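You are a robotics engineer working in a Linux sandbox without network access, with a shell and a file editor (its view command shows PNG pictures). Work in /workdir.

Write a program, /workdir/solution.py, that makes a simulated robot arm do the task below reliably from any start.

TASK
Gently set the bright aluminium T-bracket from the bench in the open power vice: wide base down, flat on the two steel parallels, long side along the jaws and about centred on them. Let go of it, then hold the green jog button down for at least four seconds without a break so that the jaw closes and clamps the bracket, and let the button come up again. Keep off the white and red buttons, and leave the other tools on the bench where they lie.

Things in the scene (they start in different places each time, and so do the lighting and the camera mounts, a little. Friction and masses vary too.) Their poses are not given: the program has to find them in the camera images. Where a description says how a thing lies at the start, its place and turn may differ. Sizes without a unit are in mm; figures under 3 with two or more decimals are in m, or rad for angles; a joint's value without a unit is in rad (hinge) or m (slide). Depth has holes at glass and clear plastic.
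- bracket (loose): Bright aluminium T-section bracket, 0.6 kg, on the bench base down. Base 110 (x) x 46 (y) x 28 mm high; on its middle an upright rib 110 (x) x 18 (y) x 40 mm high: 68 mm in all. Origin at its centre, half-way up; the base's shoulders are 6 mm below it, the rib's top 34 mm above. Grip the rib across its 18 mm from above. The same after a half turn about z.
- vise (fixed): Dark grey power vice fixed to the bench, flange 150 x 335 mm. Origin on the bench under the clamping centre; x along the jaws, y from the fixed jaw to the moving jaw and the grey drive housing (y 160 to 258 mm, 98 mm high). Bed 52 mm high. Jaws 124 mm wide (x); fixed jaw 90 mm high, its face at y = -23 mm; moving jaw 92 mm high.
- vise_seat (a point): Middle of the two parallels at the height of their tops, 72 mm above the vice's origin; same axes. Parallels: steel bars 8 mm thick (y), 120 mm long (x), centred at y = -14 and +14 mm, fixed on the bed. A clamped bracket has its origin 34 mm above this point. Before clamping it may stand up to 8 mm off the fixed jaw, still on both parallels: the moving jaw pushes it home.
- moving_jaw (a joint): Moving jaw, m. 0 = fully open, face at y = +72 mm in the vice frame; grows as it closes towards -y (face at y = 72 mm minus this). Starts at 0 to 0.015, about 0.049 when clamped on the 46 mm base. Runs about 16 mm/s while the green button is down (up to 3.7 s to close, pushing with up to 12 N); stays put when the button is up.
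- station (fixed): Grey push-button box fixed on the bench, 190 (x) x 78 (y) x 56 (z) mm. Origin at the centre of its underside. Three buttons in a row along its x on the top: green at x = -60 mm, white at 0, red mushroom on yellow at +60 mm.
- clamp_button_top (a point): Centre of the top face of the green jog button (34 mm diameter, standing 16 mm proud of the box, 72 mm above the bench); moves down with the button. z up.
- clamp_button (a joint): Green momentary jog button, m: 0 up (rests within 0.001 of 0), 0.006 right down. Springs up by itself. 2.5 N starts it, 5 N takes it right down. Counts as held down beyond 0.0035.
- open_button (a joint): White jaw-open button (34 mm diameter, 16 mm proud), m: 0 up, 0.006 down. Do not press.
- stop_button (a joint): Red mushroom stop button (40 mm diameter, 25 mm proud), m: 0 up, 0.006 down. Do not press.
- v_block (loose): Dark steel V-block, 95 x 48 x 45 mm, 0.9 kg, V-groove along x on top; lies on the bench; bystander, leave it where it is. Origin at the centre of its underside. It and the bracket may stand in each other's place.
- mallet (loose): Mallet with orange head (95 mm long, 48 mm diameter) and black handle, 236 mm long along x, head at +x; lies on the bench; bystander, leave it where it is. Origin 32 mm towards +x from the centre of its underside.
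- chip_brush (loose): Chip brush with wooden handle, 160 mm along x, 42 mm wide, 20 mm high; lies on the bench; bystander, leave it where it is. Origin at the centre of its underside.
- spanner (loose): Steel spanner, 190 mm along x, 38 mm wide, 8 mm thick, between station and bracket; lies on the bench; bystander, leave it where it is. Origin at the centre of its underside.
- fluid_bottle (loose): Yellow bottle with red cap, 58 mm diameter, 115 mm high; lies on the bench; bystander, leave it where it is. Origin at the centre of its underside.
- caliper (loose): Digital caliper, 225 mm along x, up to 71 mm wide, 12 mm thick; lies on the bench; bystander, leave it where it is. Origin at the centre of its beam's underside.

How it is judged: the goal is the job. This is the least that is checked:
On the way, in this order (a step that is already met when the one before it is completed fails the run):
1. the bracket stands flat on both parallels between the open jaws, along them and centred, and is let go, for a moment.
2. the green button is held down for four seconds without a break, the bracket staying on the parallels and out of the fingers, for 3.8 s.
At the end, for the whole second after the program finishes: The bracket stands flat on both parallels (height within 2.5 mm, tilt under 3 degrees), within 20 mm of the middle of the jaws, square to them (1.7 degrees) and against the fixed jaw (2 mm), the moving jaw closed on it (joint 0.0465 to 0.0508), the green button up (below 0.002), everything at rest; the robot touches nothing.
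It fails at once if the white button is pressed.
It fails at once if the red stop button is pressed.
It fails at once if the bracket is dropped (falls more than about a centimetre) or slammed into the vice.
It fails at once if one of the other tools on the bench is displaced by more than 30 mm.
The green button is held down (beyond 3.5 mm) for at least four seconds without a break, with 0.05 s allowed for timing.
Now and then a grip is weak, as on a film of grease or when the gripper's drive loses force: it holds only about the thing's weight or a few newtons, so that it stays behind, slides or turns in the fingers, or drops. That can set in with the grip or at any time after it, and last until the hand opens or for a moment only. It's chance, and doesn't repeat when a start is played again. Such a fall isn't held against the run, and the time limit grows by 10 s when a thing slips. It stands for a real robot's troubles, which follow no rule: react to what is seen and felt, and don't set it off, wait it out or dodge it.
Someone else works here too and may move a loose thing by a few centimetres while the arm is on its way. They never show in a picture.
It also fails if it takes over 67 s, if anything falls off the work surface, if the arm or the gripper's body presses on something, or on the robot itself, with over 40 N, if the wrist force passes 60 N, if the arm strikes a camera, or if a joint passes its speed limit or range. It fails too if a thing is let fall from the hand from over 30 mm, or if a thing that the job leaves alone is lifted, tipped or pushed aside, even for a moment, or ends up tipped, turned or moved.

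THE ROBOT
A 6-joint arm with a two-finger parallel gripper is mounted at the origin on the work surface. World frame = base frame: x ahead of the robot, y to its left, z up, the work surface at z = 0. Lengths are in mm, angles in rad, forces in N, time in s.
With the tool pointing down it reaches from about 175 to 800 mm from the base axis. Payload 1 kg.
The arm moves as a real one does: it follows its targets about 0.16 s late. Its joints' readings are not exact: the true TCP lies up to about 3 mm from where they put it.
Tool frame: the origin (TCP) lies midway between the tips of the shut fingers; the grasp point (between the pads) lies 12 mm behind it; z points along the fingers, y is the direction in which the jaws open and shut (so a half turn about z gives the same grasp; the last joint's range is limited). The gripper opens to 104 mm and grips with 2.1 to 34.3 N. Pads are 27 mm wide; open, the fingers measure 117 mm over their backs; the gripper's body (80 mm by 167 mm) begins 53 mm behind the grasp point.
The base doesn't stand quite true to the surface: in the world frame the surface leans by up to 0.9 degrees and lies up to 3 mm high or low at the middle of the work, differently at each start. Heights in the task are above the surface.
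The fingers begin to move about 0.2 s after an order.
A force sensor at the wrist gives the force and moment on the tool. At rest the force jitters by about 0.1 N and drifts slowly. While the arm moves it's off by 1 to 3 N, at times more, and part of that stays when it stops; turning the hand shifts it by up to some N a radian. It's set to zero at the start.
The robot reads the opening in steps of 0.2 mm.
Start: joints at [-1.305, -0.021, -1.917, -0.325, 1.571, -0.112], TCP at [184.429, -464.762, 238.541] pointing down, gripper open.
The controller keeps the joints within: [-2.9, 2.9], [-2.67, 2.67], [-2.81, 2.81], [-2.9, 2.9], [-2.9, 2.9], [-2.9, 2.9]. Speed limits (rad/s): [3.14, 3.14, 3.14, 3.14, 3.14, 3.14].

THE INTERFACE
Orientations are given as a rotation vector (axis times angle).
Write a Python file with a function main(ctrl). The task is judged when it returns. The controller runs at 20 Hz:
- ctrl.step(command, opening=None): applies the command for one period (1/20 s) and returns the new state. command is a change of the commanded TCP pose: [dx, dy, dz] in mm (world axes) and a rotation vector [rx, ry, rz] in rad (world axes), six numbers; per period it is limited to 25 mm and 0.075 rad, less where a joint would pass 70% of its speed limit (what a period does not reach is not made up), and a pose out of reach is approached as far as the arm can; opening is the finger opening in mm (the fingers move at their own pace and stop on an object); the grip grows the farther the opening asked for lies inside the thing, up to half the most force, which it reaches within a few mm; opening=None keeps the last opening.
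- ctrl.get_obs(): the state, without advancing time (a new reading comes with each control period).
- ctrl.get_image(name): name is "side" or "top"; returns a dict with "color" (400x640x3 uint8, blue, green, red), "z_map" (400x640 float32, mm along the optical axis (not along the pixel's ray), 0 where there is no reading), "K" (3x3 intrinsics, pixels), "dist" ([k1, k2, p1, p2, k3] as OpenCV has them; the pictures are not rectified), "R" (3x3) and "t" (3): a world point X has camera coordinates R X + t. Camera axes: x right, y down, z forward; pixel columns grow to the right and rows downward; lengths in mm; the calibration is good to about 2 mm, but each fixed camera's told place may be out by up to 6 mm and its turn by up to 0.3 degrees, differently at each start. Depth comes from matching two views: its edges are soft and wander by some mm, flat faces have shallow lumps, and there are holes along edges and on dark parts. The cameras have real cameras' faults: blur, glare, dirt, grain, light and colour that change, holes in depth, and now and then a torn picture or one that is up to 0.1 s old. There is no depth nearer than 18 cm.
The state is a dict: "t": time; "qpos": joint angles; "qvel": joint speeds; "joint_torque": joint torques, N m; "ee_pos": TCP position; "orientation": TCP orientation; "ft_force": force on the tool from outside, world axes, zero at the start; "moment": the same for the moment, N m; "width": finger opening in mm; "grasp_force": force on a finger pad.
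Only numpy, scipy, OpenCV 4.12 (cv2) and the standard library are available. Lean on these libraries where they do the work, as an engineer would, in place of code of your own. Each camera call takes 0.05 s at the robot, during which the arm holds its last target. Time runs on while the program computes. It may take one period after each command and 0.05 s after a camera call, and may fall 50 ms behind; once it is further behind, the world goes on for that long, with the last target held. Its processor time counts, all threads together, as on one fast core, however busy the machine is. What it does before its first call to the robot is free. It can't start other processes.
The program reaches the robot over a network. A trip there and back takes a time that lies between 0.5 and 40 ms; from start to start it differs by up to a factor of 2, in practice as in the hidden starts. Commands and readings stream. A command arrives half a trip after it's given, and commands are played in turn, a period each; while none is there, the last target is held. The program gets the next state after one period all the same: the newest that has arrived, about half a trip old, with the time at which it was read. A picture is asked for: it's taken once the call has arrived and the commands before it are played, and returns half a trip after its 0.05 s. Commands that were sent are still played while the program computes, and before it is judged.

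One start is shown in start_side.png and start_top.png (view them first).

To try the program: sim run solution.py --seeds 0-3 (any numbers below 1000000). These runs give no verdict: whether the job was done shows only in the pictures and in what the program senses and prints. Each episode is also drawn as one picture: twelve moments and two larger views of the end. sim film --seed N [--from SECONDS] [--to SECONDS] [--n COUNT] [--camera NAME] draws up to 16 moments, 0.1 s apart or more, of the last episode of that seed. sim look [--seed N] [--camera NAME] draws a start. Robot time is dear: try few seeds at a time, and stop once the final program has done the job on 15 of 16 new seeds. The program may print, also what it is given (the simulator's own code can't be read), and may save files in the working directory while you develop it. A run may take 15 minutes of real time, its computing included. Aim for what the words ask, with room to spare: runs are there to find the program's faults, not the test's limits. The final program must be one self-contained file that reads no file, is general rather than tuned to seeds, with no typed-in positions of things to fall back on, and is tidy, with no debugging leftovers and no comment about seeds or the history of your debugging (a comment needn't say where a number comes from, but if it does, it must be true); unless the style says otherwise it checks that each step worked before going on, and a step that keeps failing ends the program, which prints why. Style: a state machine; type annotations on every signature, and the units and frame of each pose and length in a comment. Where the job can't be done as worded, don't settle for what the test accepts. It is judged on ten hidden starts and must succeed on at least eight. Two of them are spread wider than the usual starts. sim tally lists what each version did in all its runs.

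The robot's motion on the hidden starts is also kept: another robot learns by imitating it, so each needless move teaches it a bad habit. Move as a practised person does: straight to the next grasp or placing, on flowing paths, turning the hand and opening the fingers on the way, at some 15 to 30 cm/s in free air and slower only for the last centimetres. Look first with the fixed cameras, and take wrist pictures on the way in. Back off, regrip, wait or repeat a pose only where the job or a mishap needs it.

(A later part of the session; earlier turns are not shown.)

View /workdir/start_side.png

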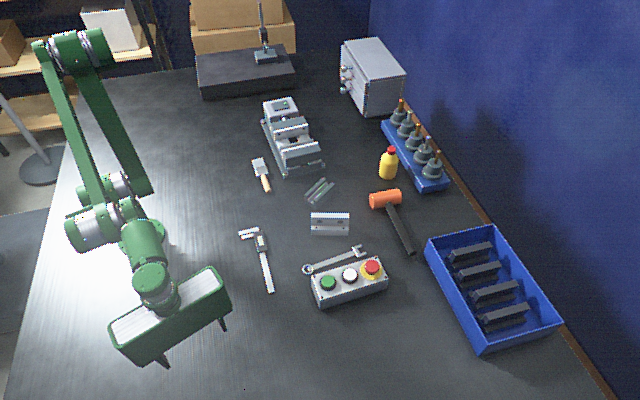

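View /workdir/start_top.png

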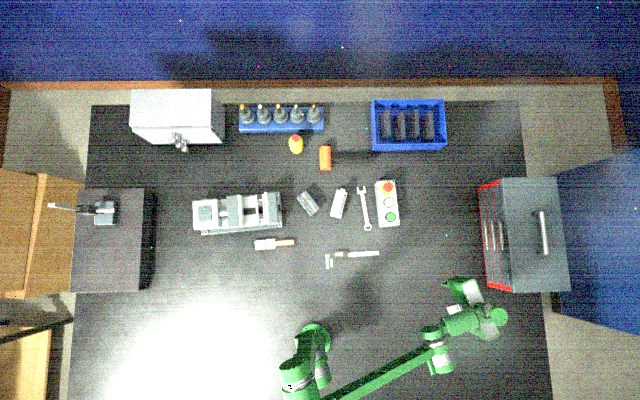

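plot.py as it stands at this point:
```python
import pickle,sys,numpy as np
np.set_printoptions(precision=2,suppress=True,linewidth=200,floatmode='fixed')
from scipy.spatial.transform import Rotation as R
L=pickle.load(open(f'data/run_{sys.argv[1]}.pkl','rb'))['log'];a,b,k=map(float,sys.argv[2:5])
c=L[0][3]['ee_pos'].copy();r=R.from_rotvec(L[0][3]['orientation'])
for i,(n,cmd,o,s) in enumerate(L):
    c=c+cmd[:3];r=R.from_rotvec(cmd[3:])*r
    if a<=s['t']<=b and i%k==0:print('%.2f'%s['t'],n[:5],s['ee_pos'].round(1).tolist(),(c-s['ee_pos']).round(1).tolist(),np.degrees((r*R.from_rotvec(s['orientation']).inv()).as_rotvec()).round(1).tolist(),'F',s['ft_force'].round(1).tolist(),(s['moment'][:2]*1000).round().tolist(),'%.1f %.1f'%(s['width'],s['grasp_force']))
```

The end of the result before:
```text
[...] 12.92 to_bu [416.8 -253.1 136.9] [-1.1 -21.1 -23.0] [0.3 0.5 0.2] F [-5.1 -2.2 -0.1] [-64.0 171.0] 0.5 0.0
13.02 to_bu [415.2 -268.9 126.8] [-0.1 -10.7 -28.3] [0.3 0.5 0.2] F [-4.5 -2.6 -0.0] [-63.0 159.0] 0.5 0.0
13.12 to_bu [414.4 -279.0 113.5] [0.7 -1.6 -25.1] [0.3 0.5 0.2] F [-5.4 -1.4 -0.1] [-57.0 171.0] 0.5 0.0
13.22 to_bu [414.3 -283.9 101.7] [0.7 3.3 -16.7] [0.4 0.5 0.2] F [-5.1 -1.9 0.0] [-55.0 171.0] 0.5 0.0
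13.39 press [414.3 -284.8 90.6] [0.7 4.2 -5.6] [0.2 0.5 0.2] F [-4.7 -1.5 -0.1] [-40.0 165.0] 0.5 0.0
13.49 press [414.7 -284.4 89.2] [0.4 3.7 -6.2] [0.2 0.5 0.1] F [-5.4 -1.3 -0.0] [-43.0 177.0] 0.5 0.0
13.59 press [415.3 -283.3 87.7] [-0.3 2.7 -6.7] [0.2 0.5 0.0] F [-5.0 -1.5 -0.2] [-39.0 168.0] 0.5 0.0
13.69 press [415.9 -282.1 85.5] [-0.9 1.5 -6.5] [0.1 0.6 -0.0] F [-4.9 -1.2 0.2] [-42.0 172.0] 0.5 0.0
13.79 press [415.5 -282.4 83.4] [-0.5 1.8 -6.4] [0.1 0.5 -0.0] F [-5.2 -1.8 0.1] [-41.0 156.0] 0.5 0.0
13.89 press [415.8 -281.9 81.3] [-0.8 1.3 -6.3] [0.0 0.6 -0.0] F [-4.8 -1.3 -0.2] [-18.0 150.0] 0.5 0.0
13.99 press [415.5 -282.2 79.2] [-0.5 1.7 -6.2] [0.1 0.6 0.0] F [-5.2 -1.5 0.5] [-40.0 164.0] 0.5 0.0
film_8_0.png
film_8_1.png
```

View /workdir/pics/film_8_0.png

```bash
cd /workdir; python3 plot.py 514144 14 15.4 2 | tr -d ,;python3 plot.py 514144 15.4 20 10 | tr -d ,; echo; python3 plot.py 502515 3.8 5.1 1 | tr -d ,;echo; python3 plot.py 502515 6.9 10.4 1 | tr -d ,; python3 plot.py 502515 13.4 15.6 3 | tr -d ,
```

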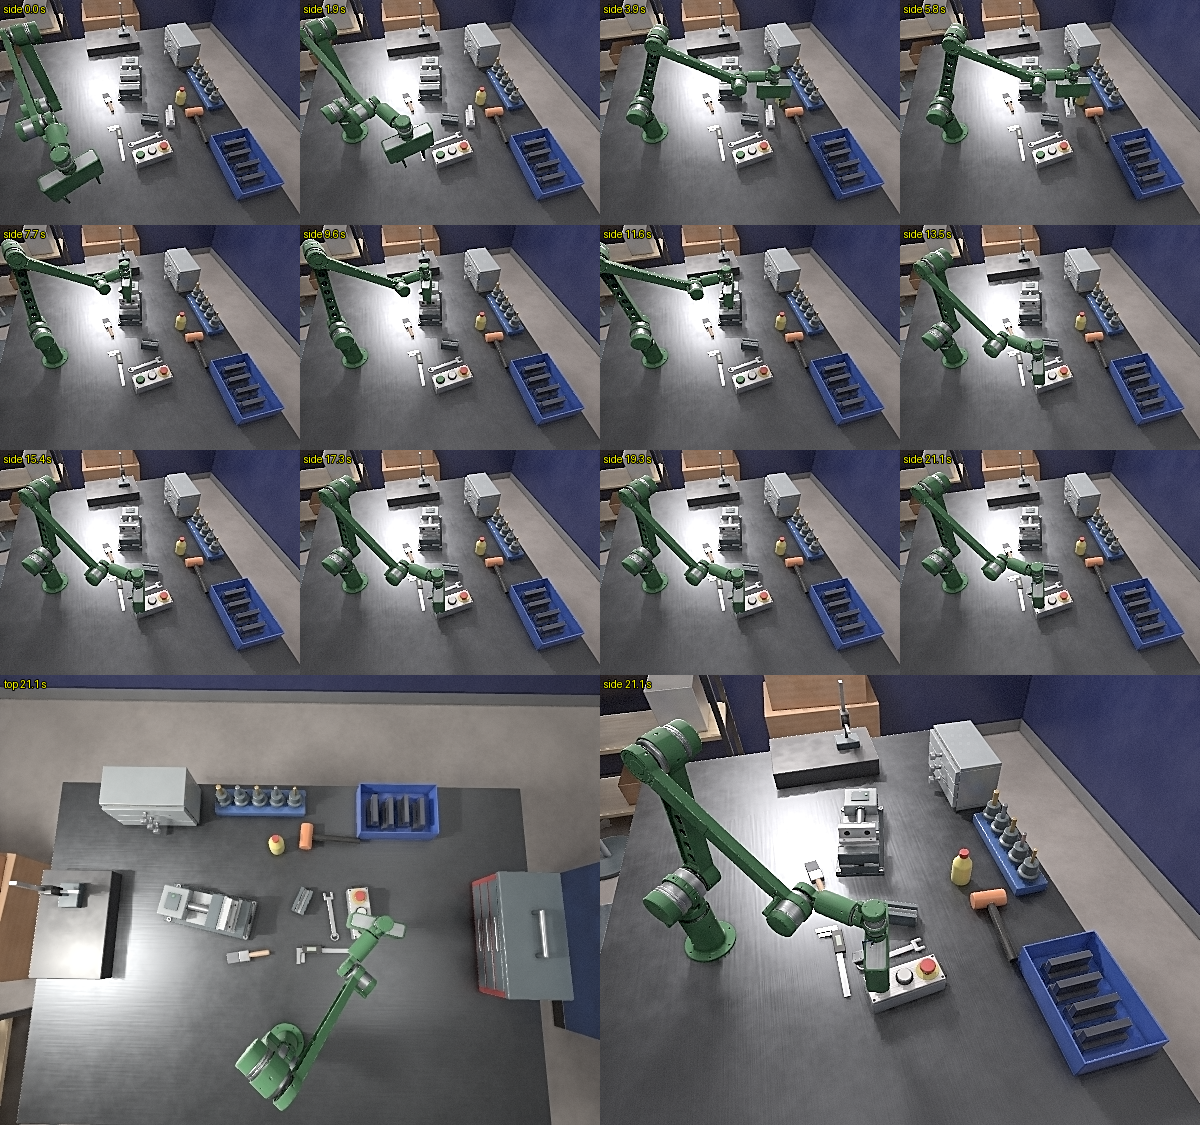

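```text
14.09 press [415.2 -282.5 77.2] [-0.2 2.0 -6.2] [0.1 0.5 0.1] F [-5.2 -1.4 0.1] [-42.0 165.0] 0.5 0.0
14.19 press [415.0 -282.7 75.2] [-0.1 2.2 -6.2] [0.1 0.5 0.1] F [-5.0 -1.6 0.1] [-40.0 168.0] 0.5 0.0
14.29 press [414.9 -282.9 73.2] [0.1 2.4 -6.2] [0.1 0.5 0.1] F [-4.9 -1.2 0.1] [-37.0 166.0] 0.5 0.0
14.39 press [414.9 -283.0 71.5] [0.0 2.5 -6.5] [0.1 0.5 0.4] F [-6.6 -0.1 2.9] [252.0 502.0] 0.5 1.4
14.49 press [414.9 -283.0 69.6] [0.0 2.5 -6.6] [0.1 0.5 0.3] F [-6.9 0.5 3.6] [311.0 568.0] 0.5 1.8
14.59 press [414.9 -283.0 67.6] [-0.0 2.5 -6.6] [0.1 0.5 0.3] F [-7.3 1.0 4.2] [405.0 651.0] 0.5 2.2
14.69 press [415.1 -283.1 66.4] [-0.1 2.7 -7.4] [0.2 0.6 0.2] F [-15.6 7.8 17.7] [1752.0 2221.0] 0.5 8.8
14.79 press [415.2 -283.2 66.2] [-0.2 2.8 -6.7] [0.3 0.7 0.2] F [-21.7 12.9 26.2] [2743.0 3397.0] 0.5 13.0
14.89 press [415.2 -283.2 66.2] [-0.2 2.8 -6.0] [0.3 0.8 0.2] F [-22.1 13.3 27.0] [2814.0 3482.0] 0.5 13.3
14.99 press [415.2 -283.2 66.2] [-0.2 2.8 -5.3] [0.4 0.8 0.2] F [-21.7 13.3 26.6] [2788.0 3468.0] 0.5 13.2
15.09 press [415.2 -283.2 66.2] [-0.2 2.8 -4.6] [0.3 0.7 0.2] F [-21.3 12.7 26.4] [2678.0 3325.0] 0.5 13.1
15.19 press [415.1 -283.2 66.3] [-0.2 2.7 -4.0] [0.3 0.7 0.2] F [-18.3 10.4 23.2] [2218.0 2786.0] 0.5 11.5
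15.29 press [415.1 -283.1 66.4] [-0.1 2.7 -3.6] [0.3 0.7 0.2] F [-15.1 7.6 19.0] [1685.0 2140.0] 0.5 9.5
15.39 press [415.0 -283.1 66.4] [-0.1 2.6 -3.3] [0.3 0.7 0.2] F [-12.9 5.5 15.8] [1340.0 1736.0] 0.5 7.9
15.69 press [415.0 -283.0 66.5] [-0.0 2.6 -2.8] [0.2 0.6 0.2] F [-9.7 2.8 10.8] [811.0 1098.0] 0.5 5.5
16.19 press [415.0 -283.0 66.5] [-0.0 2.5 -2.7] [0.2 0.6 0.2] F [-8.2 2.0 9.1] [620.0 863.0] 0.5 4.6
16.69 press [415.0 -283.0 66.5] [-0.0 2.5 -2.7] [0.2 0.6 0.2] F [-8.4 2.0 8.9] [607.0 844.0] 0.5 4.5
17.19 press [415.0 -283.0 66.5] [-0.0 2.5 -2.6] [0.2 0.6 0.2] F [-8.3 1.8 9.1] [603.0 835.0] 0.5 4.5
17.69 press [415.0 -283.0 66.6] [-0.0 2.5 -2.6] [0.2 0.6 0.2] F [-8.0 1.7 8.6] [571.0 799.0] 0.5 4.4
18.19 press [415.0 -283.0 66.6] [-0.0 2.5 -2.7] [0.2 0.6 0.2] F [-8.1 1.6 8.8] [562.0 796.0] 0.5 4.4
18.69 press [414.9 -283.0 66.6] [-0.0 2.5 -2.7] [0.2 0.6 0.2] F [-8.2 1.6 8.7] [567.0 800.0] 0.5 4.4
19.19 press [414.9 -283.0 66.6] [-0.0 2.5 -2.0] [0.2 0.6 0.2] F [-8.1 1.6 8.7] [558.0 809.0] 0.5 4.4

3.83 reach [420.5 -156.7 54.4] [-2.2 3.7 -14.0] [0.7 -0.0 0.1] F [-1.8 -0.6 -0.3] [2.0 6.0] 70.0 0.0
3.88 grip [420.3 -156.5 50.6] [-2.1 3.5 -10.2] [0.7 -0.1 0.1] F [-1.8 -0.7 -0.2] [0.0 6.0] 70.0 0.0
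3.93 grip [420.0 -156.3 47.6] [-1.8 3.4 -7.1] [0.6 -0.1 0.1] F [-2.4 -0.6 -0.8] [-1.0 15.0] 70.0 0.0
3.98 grip [419.9 -156.2 45.7] [-1.7 3.2 -5.2] [0.6 -0.1 0.1] F [-2.0 -0.5 -0.2] [-6.0 15.0] 70.0 0.0
4.03 grip [419.9 -156.0 44.6] [-1.7 3.0 -4.2] [0.6 -0.1 0.1] F [-1.9 -0.7 -0.1] [-1.0 9.0] 70.0 0.0
4.08 grip [420.0 -155.8 44.1] [-1.8 2.8 -3.6] [0.6 -0.1 0.0] F [-1.9 -0.7 0.1] [0.0 17.0] 69.7 0.0
4.13 grip [420.1 -155.7 43.8] [-1.9 2.7 -3.3] [0.6 -0.0 -0.0] F [-1.8 -0.6 -0.1] [1.0 7.0] 62.1 0.0
4.18 grip [420.1 -155.5 43.6] [-1.9 2.5 -3.2] [0.6 -0.0 -0.0] F [-1.8 -0.7 0.0] [3.0 4.0] 50.0 0.0
4.23 grip [420.2 -155.3 43.5] [-2.0 2.3 -3.1] [0.6 -0.0 -0.1] F [-1.8 -0.9 0.1] [-1.0 19.0] 36.6 0.0
4.28 grip [420.2 -155.2 43.4] [-2.0 2.2 -3.0] [0.5 -0.0 -0.1] F [-1.9 -0.6 -0.2] [2.0 19.0] 22.6 0.0
4.33 grip [420.0 -155.1 43.2] [-1.8 2.1 -2.8] [0.6 -0.1 -0.4] F [-1.1 -1.1 0.8] [-179.0 -71.0] 17.9 17.1
4.38 grip [420.0 -155.0 43.2] [-1.8 2.0 -2.7] [0.6 -0.1 -0.4] F [-1.4 -0.4 1.2] [-20.0 215.0] 17.9 17.1
4.43 grip [420.0 -155.1 43.2] [-1.8 2.1 -2.8] [0.6 -0.1 -0.3] F [-1.7 -1.0 0.8] [-128.0 142.0] 17.9 17.1
4.48 grip [420.0 -155.1 43.2] [-1.8 2.1 -2.8] [0.6 -0.1 -0.3] F [-1.7 -1.0 0.8] [-106.0 150.0] 17.9 17.1
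4.53 carry [420.0 -155.1 43.2] [-1.8 2.1 -1.8] [0.6 -0.1 -0.3] F [-1.7 -1.1 0.6] [-142.0 155.0] 17.9 17.1
4.58 carry [420.0 -155.1 43.2] [-1.8 2.1 0.6] [0.6 -0.1 -0.2] F [-1.7 -1.2 0.8] [-154.0 159.0] 17.9 17.1
4.63 carry [420.0 -155.1 43.2] [-1.7 2.1 4.8] [0.6 -0.1 -0.2] F [-1.0 -1.5 0.9] [-228.0 57.0] 17.9 17.1
4.68 carry [419.5 -154.6 43.2] [-1.1 1.6 10.7] [0.5 -0.2 -0.2] F [-0.2 -1.4 -2.1] [-295.0 -142.0] 17.9 17.1
4.73 carry [418.2 -153.8 43.5] [0.3 0.8 18.0] [0.3 -0.5 -0.2] F [-1.2 -1.7 -6.2] [-210.0 -117.0] 17.9 17.1
4.78 carry [416.8 -152.2 44.7] [1.8 -0.8 26.0] [-0.1 -0.7 -0.1] F [-2.6 -0.4 -9.6] [77.0 125.0] 17.9 17.1
4.83 carry [416.4 -151.3 48.6] [2.4 -1.8 33.1] [-0.2 -0.7 -0.2] F [-1.6 -0.2 -8.1] [75.0 -74.0] 17.9 17.1
4.88 carry [415.9 -151.0 54.3] [3.1 -2.0 40.1] [-0.2 -0.9 -0.2] F [-2.0 -0.8 -8.7] [9.0 13.0] 17.9 17.1
4.93 carry [415.7 -151.0 61.8] [3.3 -2.0 46.3] [-0.2 -0.9 0.3] F [-2.3 -0.7 -8.6] [15.0 5.0] 17.9 17.1
4.98 carry [416.0 -151.3 71.1] [3.4 -1.0 49.4] [-0.2 -0.9 1.6] F [-2.5 -1.6 -7.7] [-3.0 -19.0] 17.9 17.1
5.03 carry [416.3 -151.6 82.1] [3.7 1.5 49.2] [-0.1 -0.9 3.5] F [-2.3 -1.0 -7.8] [5.0 12.0] 17.9 17.1
5.08 carry [416.9 -152.1 94.2] [4.0 5.3 46.2] [0.1 -0.9 5.4] F [-2.6 -0.4 -7.6] [-53.0 26.0] 17.9 17.1

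6.93 seat [487.7 157.0 137.4] [-1.9 1.5 -12.3] [-0.0 0.5 -0.2] F [1.1 3.9 -7.2] [40.0 -38.0] 17.9 17.1
6.98 seat [487.9 156.8 134.9] [-2.1 1.7 -12.2] [0.0 0.5 -0.1] F [1.3 3.6 -7.4] [33.0 2.0] 17.9 17.1
7.03 seat [487.9 156.5 132.4] [-2.2 2.0 -11.7] [0.1 0.5 -0.1] F [1.6 3.7 -7.4] [28.0 23.0] 17.9 17.1
7.08 seat [487.9 156.3 129.9] [-2.2 2.3 -10.0] [0.2 0.5 -0.1] F [1.3 3.3 -7.0] [-38.0 4.0] 17.9 17.1
7.13 seat [487.9 156.3 127.5] [-2.1 2.2 -7.7] [0.1 0.5 -0.1] F [1.2 4.0 -7.1] [33.0 2.0] 17.9 17.1
7.18 seat [487.7 156.3 125.5] [-2.0 2.2 -5.6] [0.1 0.5 -0.1] F [0.9 3.5 -8.0] [4.0 6.0] 17.9 17.1
7.23 seat [487.5 156.4 124.0] [-1.8 2.1 -4.1] [0.1 0.5 -0.1] F [1.3 3.3 -8.0] [21.0 31.0] 17.9 17.1
7.28 seat [487.5 156.6 123.2] [-1.8 1.9 -3.3] [0.1 0.5 -0.1] F [1.4 3.4 -7.7] [17.0 36.0] 17.9 17.1
7.33 seat [487.6 156.7 123.0] [-2.0 1.1 -3.1] [0.1 0.5 -0.1] F [1.2 3.7 -7.5] [36.0 15.0] 17.9 17.1
7.38 seat [487.8 156.7 122.9] [-2.2 0.3 -3.0] [0.1 0.5 -0.1] F [1.3 3.7 -7.2] [20.0 5.0] 17.9 17.1
7.43 seat [487.8 156.7 122.9] [-2.3 -0.4 -3.0] [0.1 0.6 -0.1] F [1.6 3.6 -7.0] [12.0 0.0] 17.9 17.1
7.48 seat [487.6 156.7 122.7] [-2.2 -1.1 -2.8] [0.0 0.5 -0.1] F [1.3 3.7 -7.1] [24.0 2.0] 17.9 17.1
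7.53 seat [487.4 156.5 122.4] [-2.1 -1.7 -2.5] [-0.1 0.5 -0.1] F [1.2 3.6 -7.6] [35.0 11.0] 17.9 17.1
7.58 seat [487.1 156.2 122.0] [-1.9 -2.1 -2.1] [-0.1 0.4 -0.2] F [1.1 3.9 -7.2] [88.0 29.0] 17.9 17.1
7.63 seat [487.0 155.3 121.6] [-1.9 -2.0 -1.7] [-0.1 0.4 -0.2] F [1.2 3.8 -7.4] [25.0 7.0] 17.9 17.1
7.68 seat [486.9 154.2 121.3] [-1.8 -1.6 -1.4] [0.0 0.4 -0.2] F [1.3 3.2 -7.3] [21.0 13.0] 17.9 17.1
7.73 seat [486.9 153.0 121.3] [-1.9 -1.1 -1.4] [0.1 0.4 -0.1] F [1.2 3.6 -7.1] [23.0 22.0] 17.9 17.1
7.78 seat [487.0 152.0 121.5] [-2.1 -0.9 -1.6] [0.1 0.4 -0.1] F [1.3 3.3 -7.3] [27.0 10.0] 17.9 17.1
7.83 seat [487.0 151.2 121.8] [-2.2 -0.8 -1.9] [0.1 0.4 -0.1] F [1.2 3.8 -7.1] [34.0 9.0] 17.9 17.1
7.88 seat [487.0 150.4 122.0] [-2.2 -0.8 -2.1] [0.1 0.5 -0.1] F [1.4 3.6 -7.4] [21.0 1.0] 17.9 17.1
7.93 seat [486.9 149.8 122.1] [-2.2 -0.9 -2.3] [0.1 0.5 -0.1] F [1.5 3.6 -7.2] [21.0 3.0] 17.9 17.1
7.98 seat [486.8 149.2 122.3] [-2.2 -1.1 -2.4] [0.1 0.5 -0.1] F [1.3 3.5 -7.2] [33.0 19.0] 17.9 17.1
8.03 seat [486.7 148.5 122.3] [-2.2 -1.2 -2.5] [0.0 0.5 -0.1] F [1.3 3.7 -7.4] [32.0 18.0] 17.9 17.1
8.08 seat [486.6 147.7 122.4] [-2.2 -1.1 -2.5] [0.0 0.5 -0.1] F [1.3 3.7 -7.2] [26.0 13.0] 17.9 17.1
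8.13 seat [486.6 146.9 122.5] [-2.2 -1.0 -2.6] [0.1 0.5 -0.1] F [1.5 3.7 -7.4] [-3.0 11.0] 17.9 17.1
8.18 seat [486.5 146.2 122.5] [-2.2 -1.1 -2.6] [0.0 0.5 -0.1] F [1.7 3.7 -7.4] [20.0 10.0] 17.9 17.1
8.23 seat [486.4 145.5 122.5] [-2.2 -1.1 -2.6] [0.0 0.5 -0.1] F [1.4 4.0 -7.6] [26.0 8.0] 17.9 17.1
8.28 seat [486.3 144.7 122.6] [-2.2 -1.1 -2.7] [0.0 0.5 -0.1] F [1.1 3.9 -7.3] [15.0 12.0] 17.9 17.1
8.33 seat [486.3 143.9 122.6] [-2.2 -1.1 -2.7] [0.0 0.5 -0.1] F [1.3 3.6 -7.3] [12.0 10.0] 17.9 17.1
8.38 seat [486.2 143.2 122.6] [-2.2 -1.1 -2.7] [0.0 0.5 -0.1] F [1.3 3.6 -7.1] [22.0 14.0] 17.9 17.1
8.43 seat [486.1 142.5 122.6] [-2.2 -1.1 -2.7] [0.0 0.5 -0.1] F [1.4 3.9 -7.4] [22.0 18.0] 17.9 17.1
8.48 seat [486.0 141.7 122.6] [-2.2 -1.1 -2.7] [0.0 0.5 -0.1] F [1.4 3.7 -7.7] [20.0 11.0] 17.9 17.1
8.53 seat [485.9 141.8 122.7] [-2.2 -1.9 -2.8] [-0.2 0.5 -0.1] F [1.2 4.0 -7.2] [91.0 14.0] 17.9 17.1
8.58 seat [485.7 141.5 122.7] [-2.1 -2.3 -2.8] [-0.3 0.5 -0.2] F [1.7 5.0 -7.7] [292.0 -76.0] 17.9 17.1
8.63 seat [485.6 141.3 122.8] [-2.1 -2.9 -2.9] [-0.4 0.5 -0.2] F [1.8 6.0 -7.6] [503.0 -102.0] 17.9 17.1
8.68 seat [485.6 141.2 122.9] [-2.1 -3.5 -3.0] [-0.5 0.5 -0.3] F [2.1 7.0 -8.0] [738.0 -154.0] 17.9 17.1
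8.73 seat [485.4 141.0 123.0] [-1.4 5.1 -3.4] [-0.5 0.5 -0.3] F [2.7 7.9 -8.3] [960.0 -231.0] 17.9 17.2
8.78 seat [485.4 140.9 123.1] [-1.3 5.2 -3.5] [-0.6 0.5 -0.3] F [2.3 8.6 -8.1] [1174.0 -225.0] 17.9 17.2
8.83 seat [485.3 141.0 123.1] [-1.2 5.0 -3.5] [-0.4 0.5 -0.3] F [2.7 7.9 -7.7] [994.0 -254.0] 17.9 17.2
8.88 seat [485.2 141.4 122.9] [-1.1 4.7 -3.4] [-0.1 0.6 -0.2] F [2.0 6.5 -7.2] [653.0 -191.0] 17.9 17.2
8.93 seat [485.3 141.7 122.8] [-1.2 4.4 -3.8] [0.1 0.6 -0.1] F [1.2 5.4 -7.1] [402.0 -27.0] 17.9 17.2
8.98 seat [485.3 141.8 122.5] [-1.3 4.2 -4.1] [0.2 0.6 -0.0] F [1.2 4.8 -7.2] [251.0 -10.0] 17.9 17.1
9.03 seat [485.4 141.9 122.2] [-1.4 4.1 -4.4] [0.2 0.5 0.0] F [1.6 3.9 -7.3] [148.0 -9.0] 17.9 17.1
9.08 seat [485.5 142.0 121.6] [-1.4 4.1 -4.5] [0.3 0.5 0.0] F [1.5 3.8 -7.3] [106.0 -13.0] 17.9 17.1
9.13 seat [485.4 142.1 121.0] [-1.4 4.0 -4.4] [0.3 0.4 0.0] F [1.1 3.7 -7.5] [37.0 34.0] 17.9 17.1
9.18 seat [485.7 142.1 120.5] [-1.6 3.9 -4.6] [0.3 0.5 0.0] F [1.5 3.5 -7.3] [23.0 23.0] 17.9 17.1
9.23 seat [486.0 142.2 120.1] [-1.9 3.8 -4.8] [0.3 0.5 0.0] F [1.5 3.7 -7.1] [31.0 2.0] 17.9 17.1
9.28 seat [486.2 142.4 119.7] [-2.1 3.7 -5.0] [0.3 0.5 -0.0] F [1.5 3.6 -7.4] [-8.0 15.0] 17.9 17.1
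9.33 seat [486.4 142.8 119.3] [-2.3 3.3 -5.2] [0.2 0.6 -0.0] F [1.4 3.6 -7.3] [33.0 12.0] 17.9 17.1
9.38 seat [486.6 143.3 119.0] [-2.5 2.8 -5.4] [0.2 0.6 -0.0] F [0.9 3.6 -7.3] [30.0 10.0] 17.9 17.1
9.43 seat [486.8 143.7 118.6] [-2.7 2.4 -5.7] [0.1 0.6 -0.1] F [1.4 3.7 -7.3] [20.0 20.0] 17.9 17.1
9.48 seat [487.0 144.0 118.3] [-3.0 2.1 -5.9] [0.1 0.6 -0.1] F [1.3 3.8 -7.3] [26.0 19.0] 17.9 17.1
9.53 seat [487.1 144.2 117.9] [-3.1 1.9 -6.1] [0.1 0.7 -0.1] F [1.3 3.6 -7.2] [35.0 -9.0] 17.9 17.1
9.58 seat [487.0 144.2 117.2] [-3.0 1.9 -6.0] [0.1 0.7 -0.1] F [1.3 3.8 -7.0] [20.0 11.0] 17.9 17.1
9.63 seat [486.7 144.2 116.3] [-2.7 1.9 -5.8] [0.1 0.6 -0.1] F [1.4 3.7 -7.5] [21.0 21.0] 17.9 17.1
9.68 seat [486.5 144.1 115.5] [-2.5 2.0 -5.5] [0.1 0.6 -0.1] F [1.4 3.5 -7.4] [11.0 15.0] 17.9 17.1
9.73 seat [486.3 144.2 114.7] [-2.4 1.8 -5.4] [0.1 0.6 -0.1] F [1.4 3.7 -7.2] [24.0 13.0] 17.9 17.1
9.78 seat [486.5 144.3 114.4] [-2.5 1.8 -5.7] [0.1 0.6 -0.1] F [0.4 3.2 -4.0] [-73.0 413.0] 17.9 17.1
9.83 seat [487.0 144.4 114.5] [-3.1 1.7 -6.4] [0.0 0.7 -0.0] F [0.9 3.4 -3.3] [-65.0 359.0] 17.9 17.1
9.88 seat [487.3 144.5 114.3] [-3.4 1.6 -6.8] [0.0 0.8 -0.0] F [0.6 3.3 -2.2] [-96.0 428.0] 17.9 17.2
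9.93 seat [487.6 144.5 114.2] [-2.1 1.9 -3.7] [0.0 0.9 0.0] F [0.0 3.4 -0.4] [-172.0 543.0] 17.9 17.2
9.98 relea [488.0 144.5 114.2] [-2.5 1.9 -3.7] [0.0 0.9 0.1] F [-0.4 3.5 1.5] [-211.0 607.0] 17.9 17.2
10.03 relea [488.1 144.6 114.2] [-2.6 1.8 -3.7] [0.0 1.0 0.1] F [-0.5 3.3 2.4] [-218.0 606.0] 17.9 17.2
10.08 relea [488.1 144.6 114.2] [-2.5 1.8 -3.7] [0.0 0.9 0.0] F [0.8 3.3 1.5] [-185.0 351.0] 17.9 17.2
10.13 relea [488.1 144.6 114.2] [-2.5 1.8 -3.7] [0.0 0.8 0.0] F [0.4 3.3 1.4] [-184.0 280.0] 17.9 17.2
10.18 relea [488.1 144.7 114.2] [-2.5 1.7 -3.7] [-0.0 0.8 -0.1] F [1.1 3.0 0.6] [-49.0 4.0] 18.4 0.0
10.23 relea [487.9 145.6 114.0] [-2.4 0.8 -3.5] [-0.2 0.7 -0.3] F [1.5 3.5 0.4] [31.0 -18.0] 25.9 0.0
10.28 relea [487.8 145.0 113.8] [-2.3 1.4 -3.3] [-0.1 0.7 -0.3] F [1.8 3.3 -0.0] [25.0 -13.0] 36.6 0.0
10.33 to_bu [487.7 144.9 113.6] [-2.2 1.5 -2.2] [-0.0 0.6 -0.3] F [1.5 3.6 -0.1] [32.0 -22.0] 41.5 0.0
10.38 to_bu [487.7 144.9 113.5] [-2.1 1.5 0.4] [-0.0 0.6 -0.2] F [1.6 3.5 0.0] [24.0 -28.0] 43.0 0.0
13.43 press [444.6 -421.9 92.2] [-1.3 3.1 -7.3] [0.1 0.6 -0.0] F [1.6 3.4 -0.5] [34.0 -15.0] 0.5 0.0
13.57 press [444.9 -421.7 89.2] [-1.8 2.9 -6.3] [0.1 0.6 -0.0] F [1.3 3.6 0.2] [27.0 -19.0] 0.5 0.0
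13.72 press [445.1 -421.2 86.9] [-2.0 2.4 -7.0] [0.0 0.6 -0.1] F [1.4 3.7 -0.1] [35.0 -7.0] 0.5 0.0
13.88 press [445.1 -420.7 83.6] [-2.0 1.9 -6.8] [0.0 0.6 -0.1] F [1.7 3.5 0.2] [33.0 -13.0] 0.5 0.0
14.03 press [445.1 -420.5 80.5] [-2.0 1.7 -6.6] [0.0 0.5 -0.1] F [1.6 3.4 -0.1] [31.0 -11.0] 0.5 0.0
14.18 press [445.1 -420.5 77.4] [-2.0 1.7 -6.5] [0.0 0.5 -0.1] F [1.7 3.7 0.5] [30.0 -13.0] 0.5 0.0
14.32 press [445.0 -420.5 74.4] [-2.0 1.7 -6.5] [0.0 0.5 -0.1] F [1.3 3.8 0.3] [26.0 -13.0] 0.5 0.0
14.47 press [445.1 -420.6 71.9] [-2.1 1.8 -7.0] [0.1 0.5 0.1] F [-0.3 5.9 2.7] [390.0 303.0] 0.5 1.4
14.62 press [445.0 -420.6 69.1] [-2.1 1.8 -7.2] [0.2 0.5 -0.0] F [-0.7 6.3 4.1] [495.0 441.0] 0.5 2.0
14.78 press [445.1 -420.7 67.1] [-2.3 1.9 -7.2] [0.2 0.5 -0.1] F [-7.3 12.3 14.1] [1671.0 1758.0] 0.5 7.0
14.93 press [445.2 -420.8 67.0] [-2.3 2.0 -6.5] [0.4 0.5 -0.1] F [-12.5 17.0 21.4] [2580.0 2741.0] 0.5 10.5
15.07 press [445.2 -420.8 67.0] [-2.3 2.0 -5.8] [0.4 0.5 -0.1] F [-12.6 17.6 21.6] [2628.0 2778.0] 0.5 10.6
15.22 press [445.2 -420.8 67.0] [-2.3 2.0 -5.1] [0.4 0.5 -0.1] F [-12.4 17.1 21.3] [2558.0 2720.0] 0.5 10.4
15.38 press [445.2 -420.7 67.0] [-2.3 2.0 -4.4] [0.4 0.5 -0.1] F [-9.9 14.5 18.4] [2108.0 2238.0] 0.5 9.1
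15.53 press [445.1 -420.7 67.1] [-2.2 1.9 -4.0] [0.3 0.5 -0.1] F [-7.7 12.6 16.0] [1718.0 1799.0] 0.5 7.9
```

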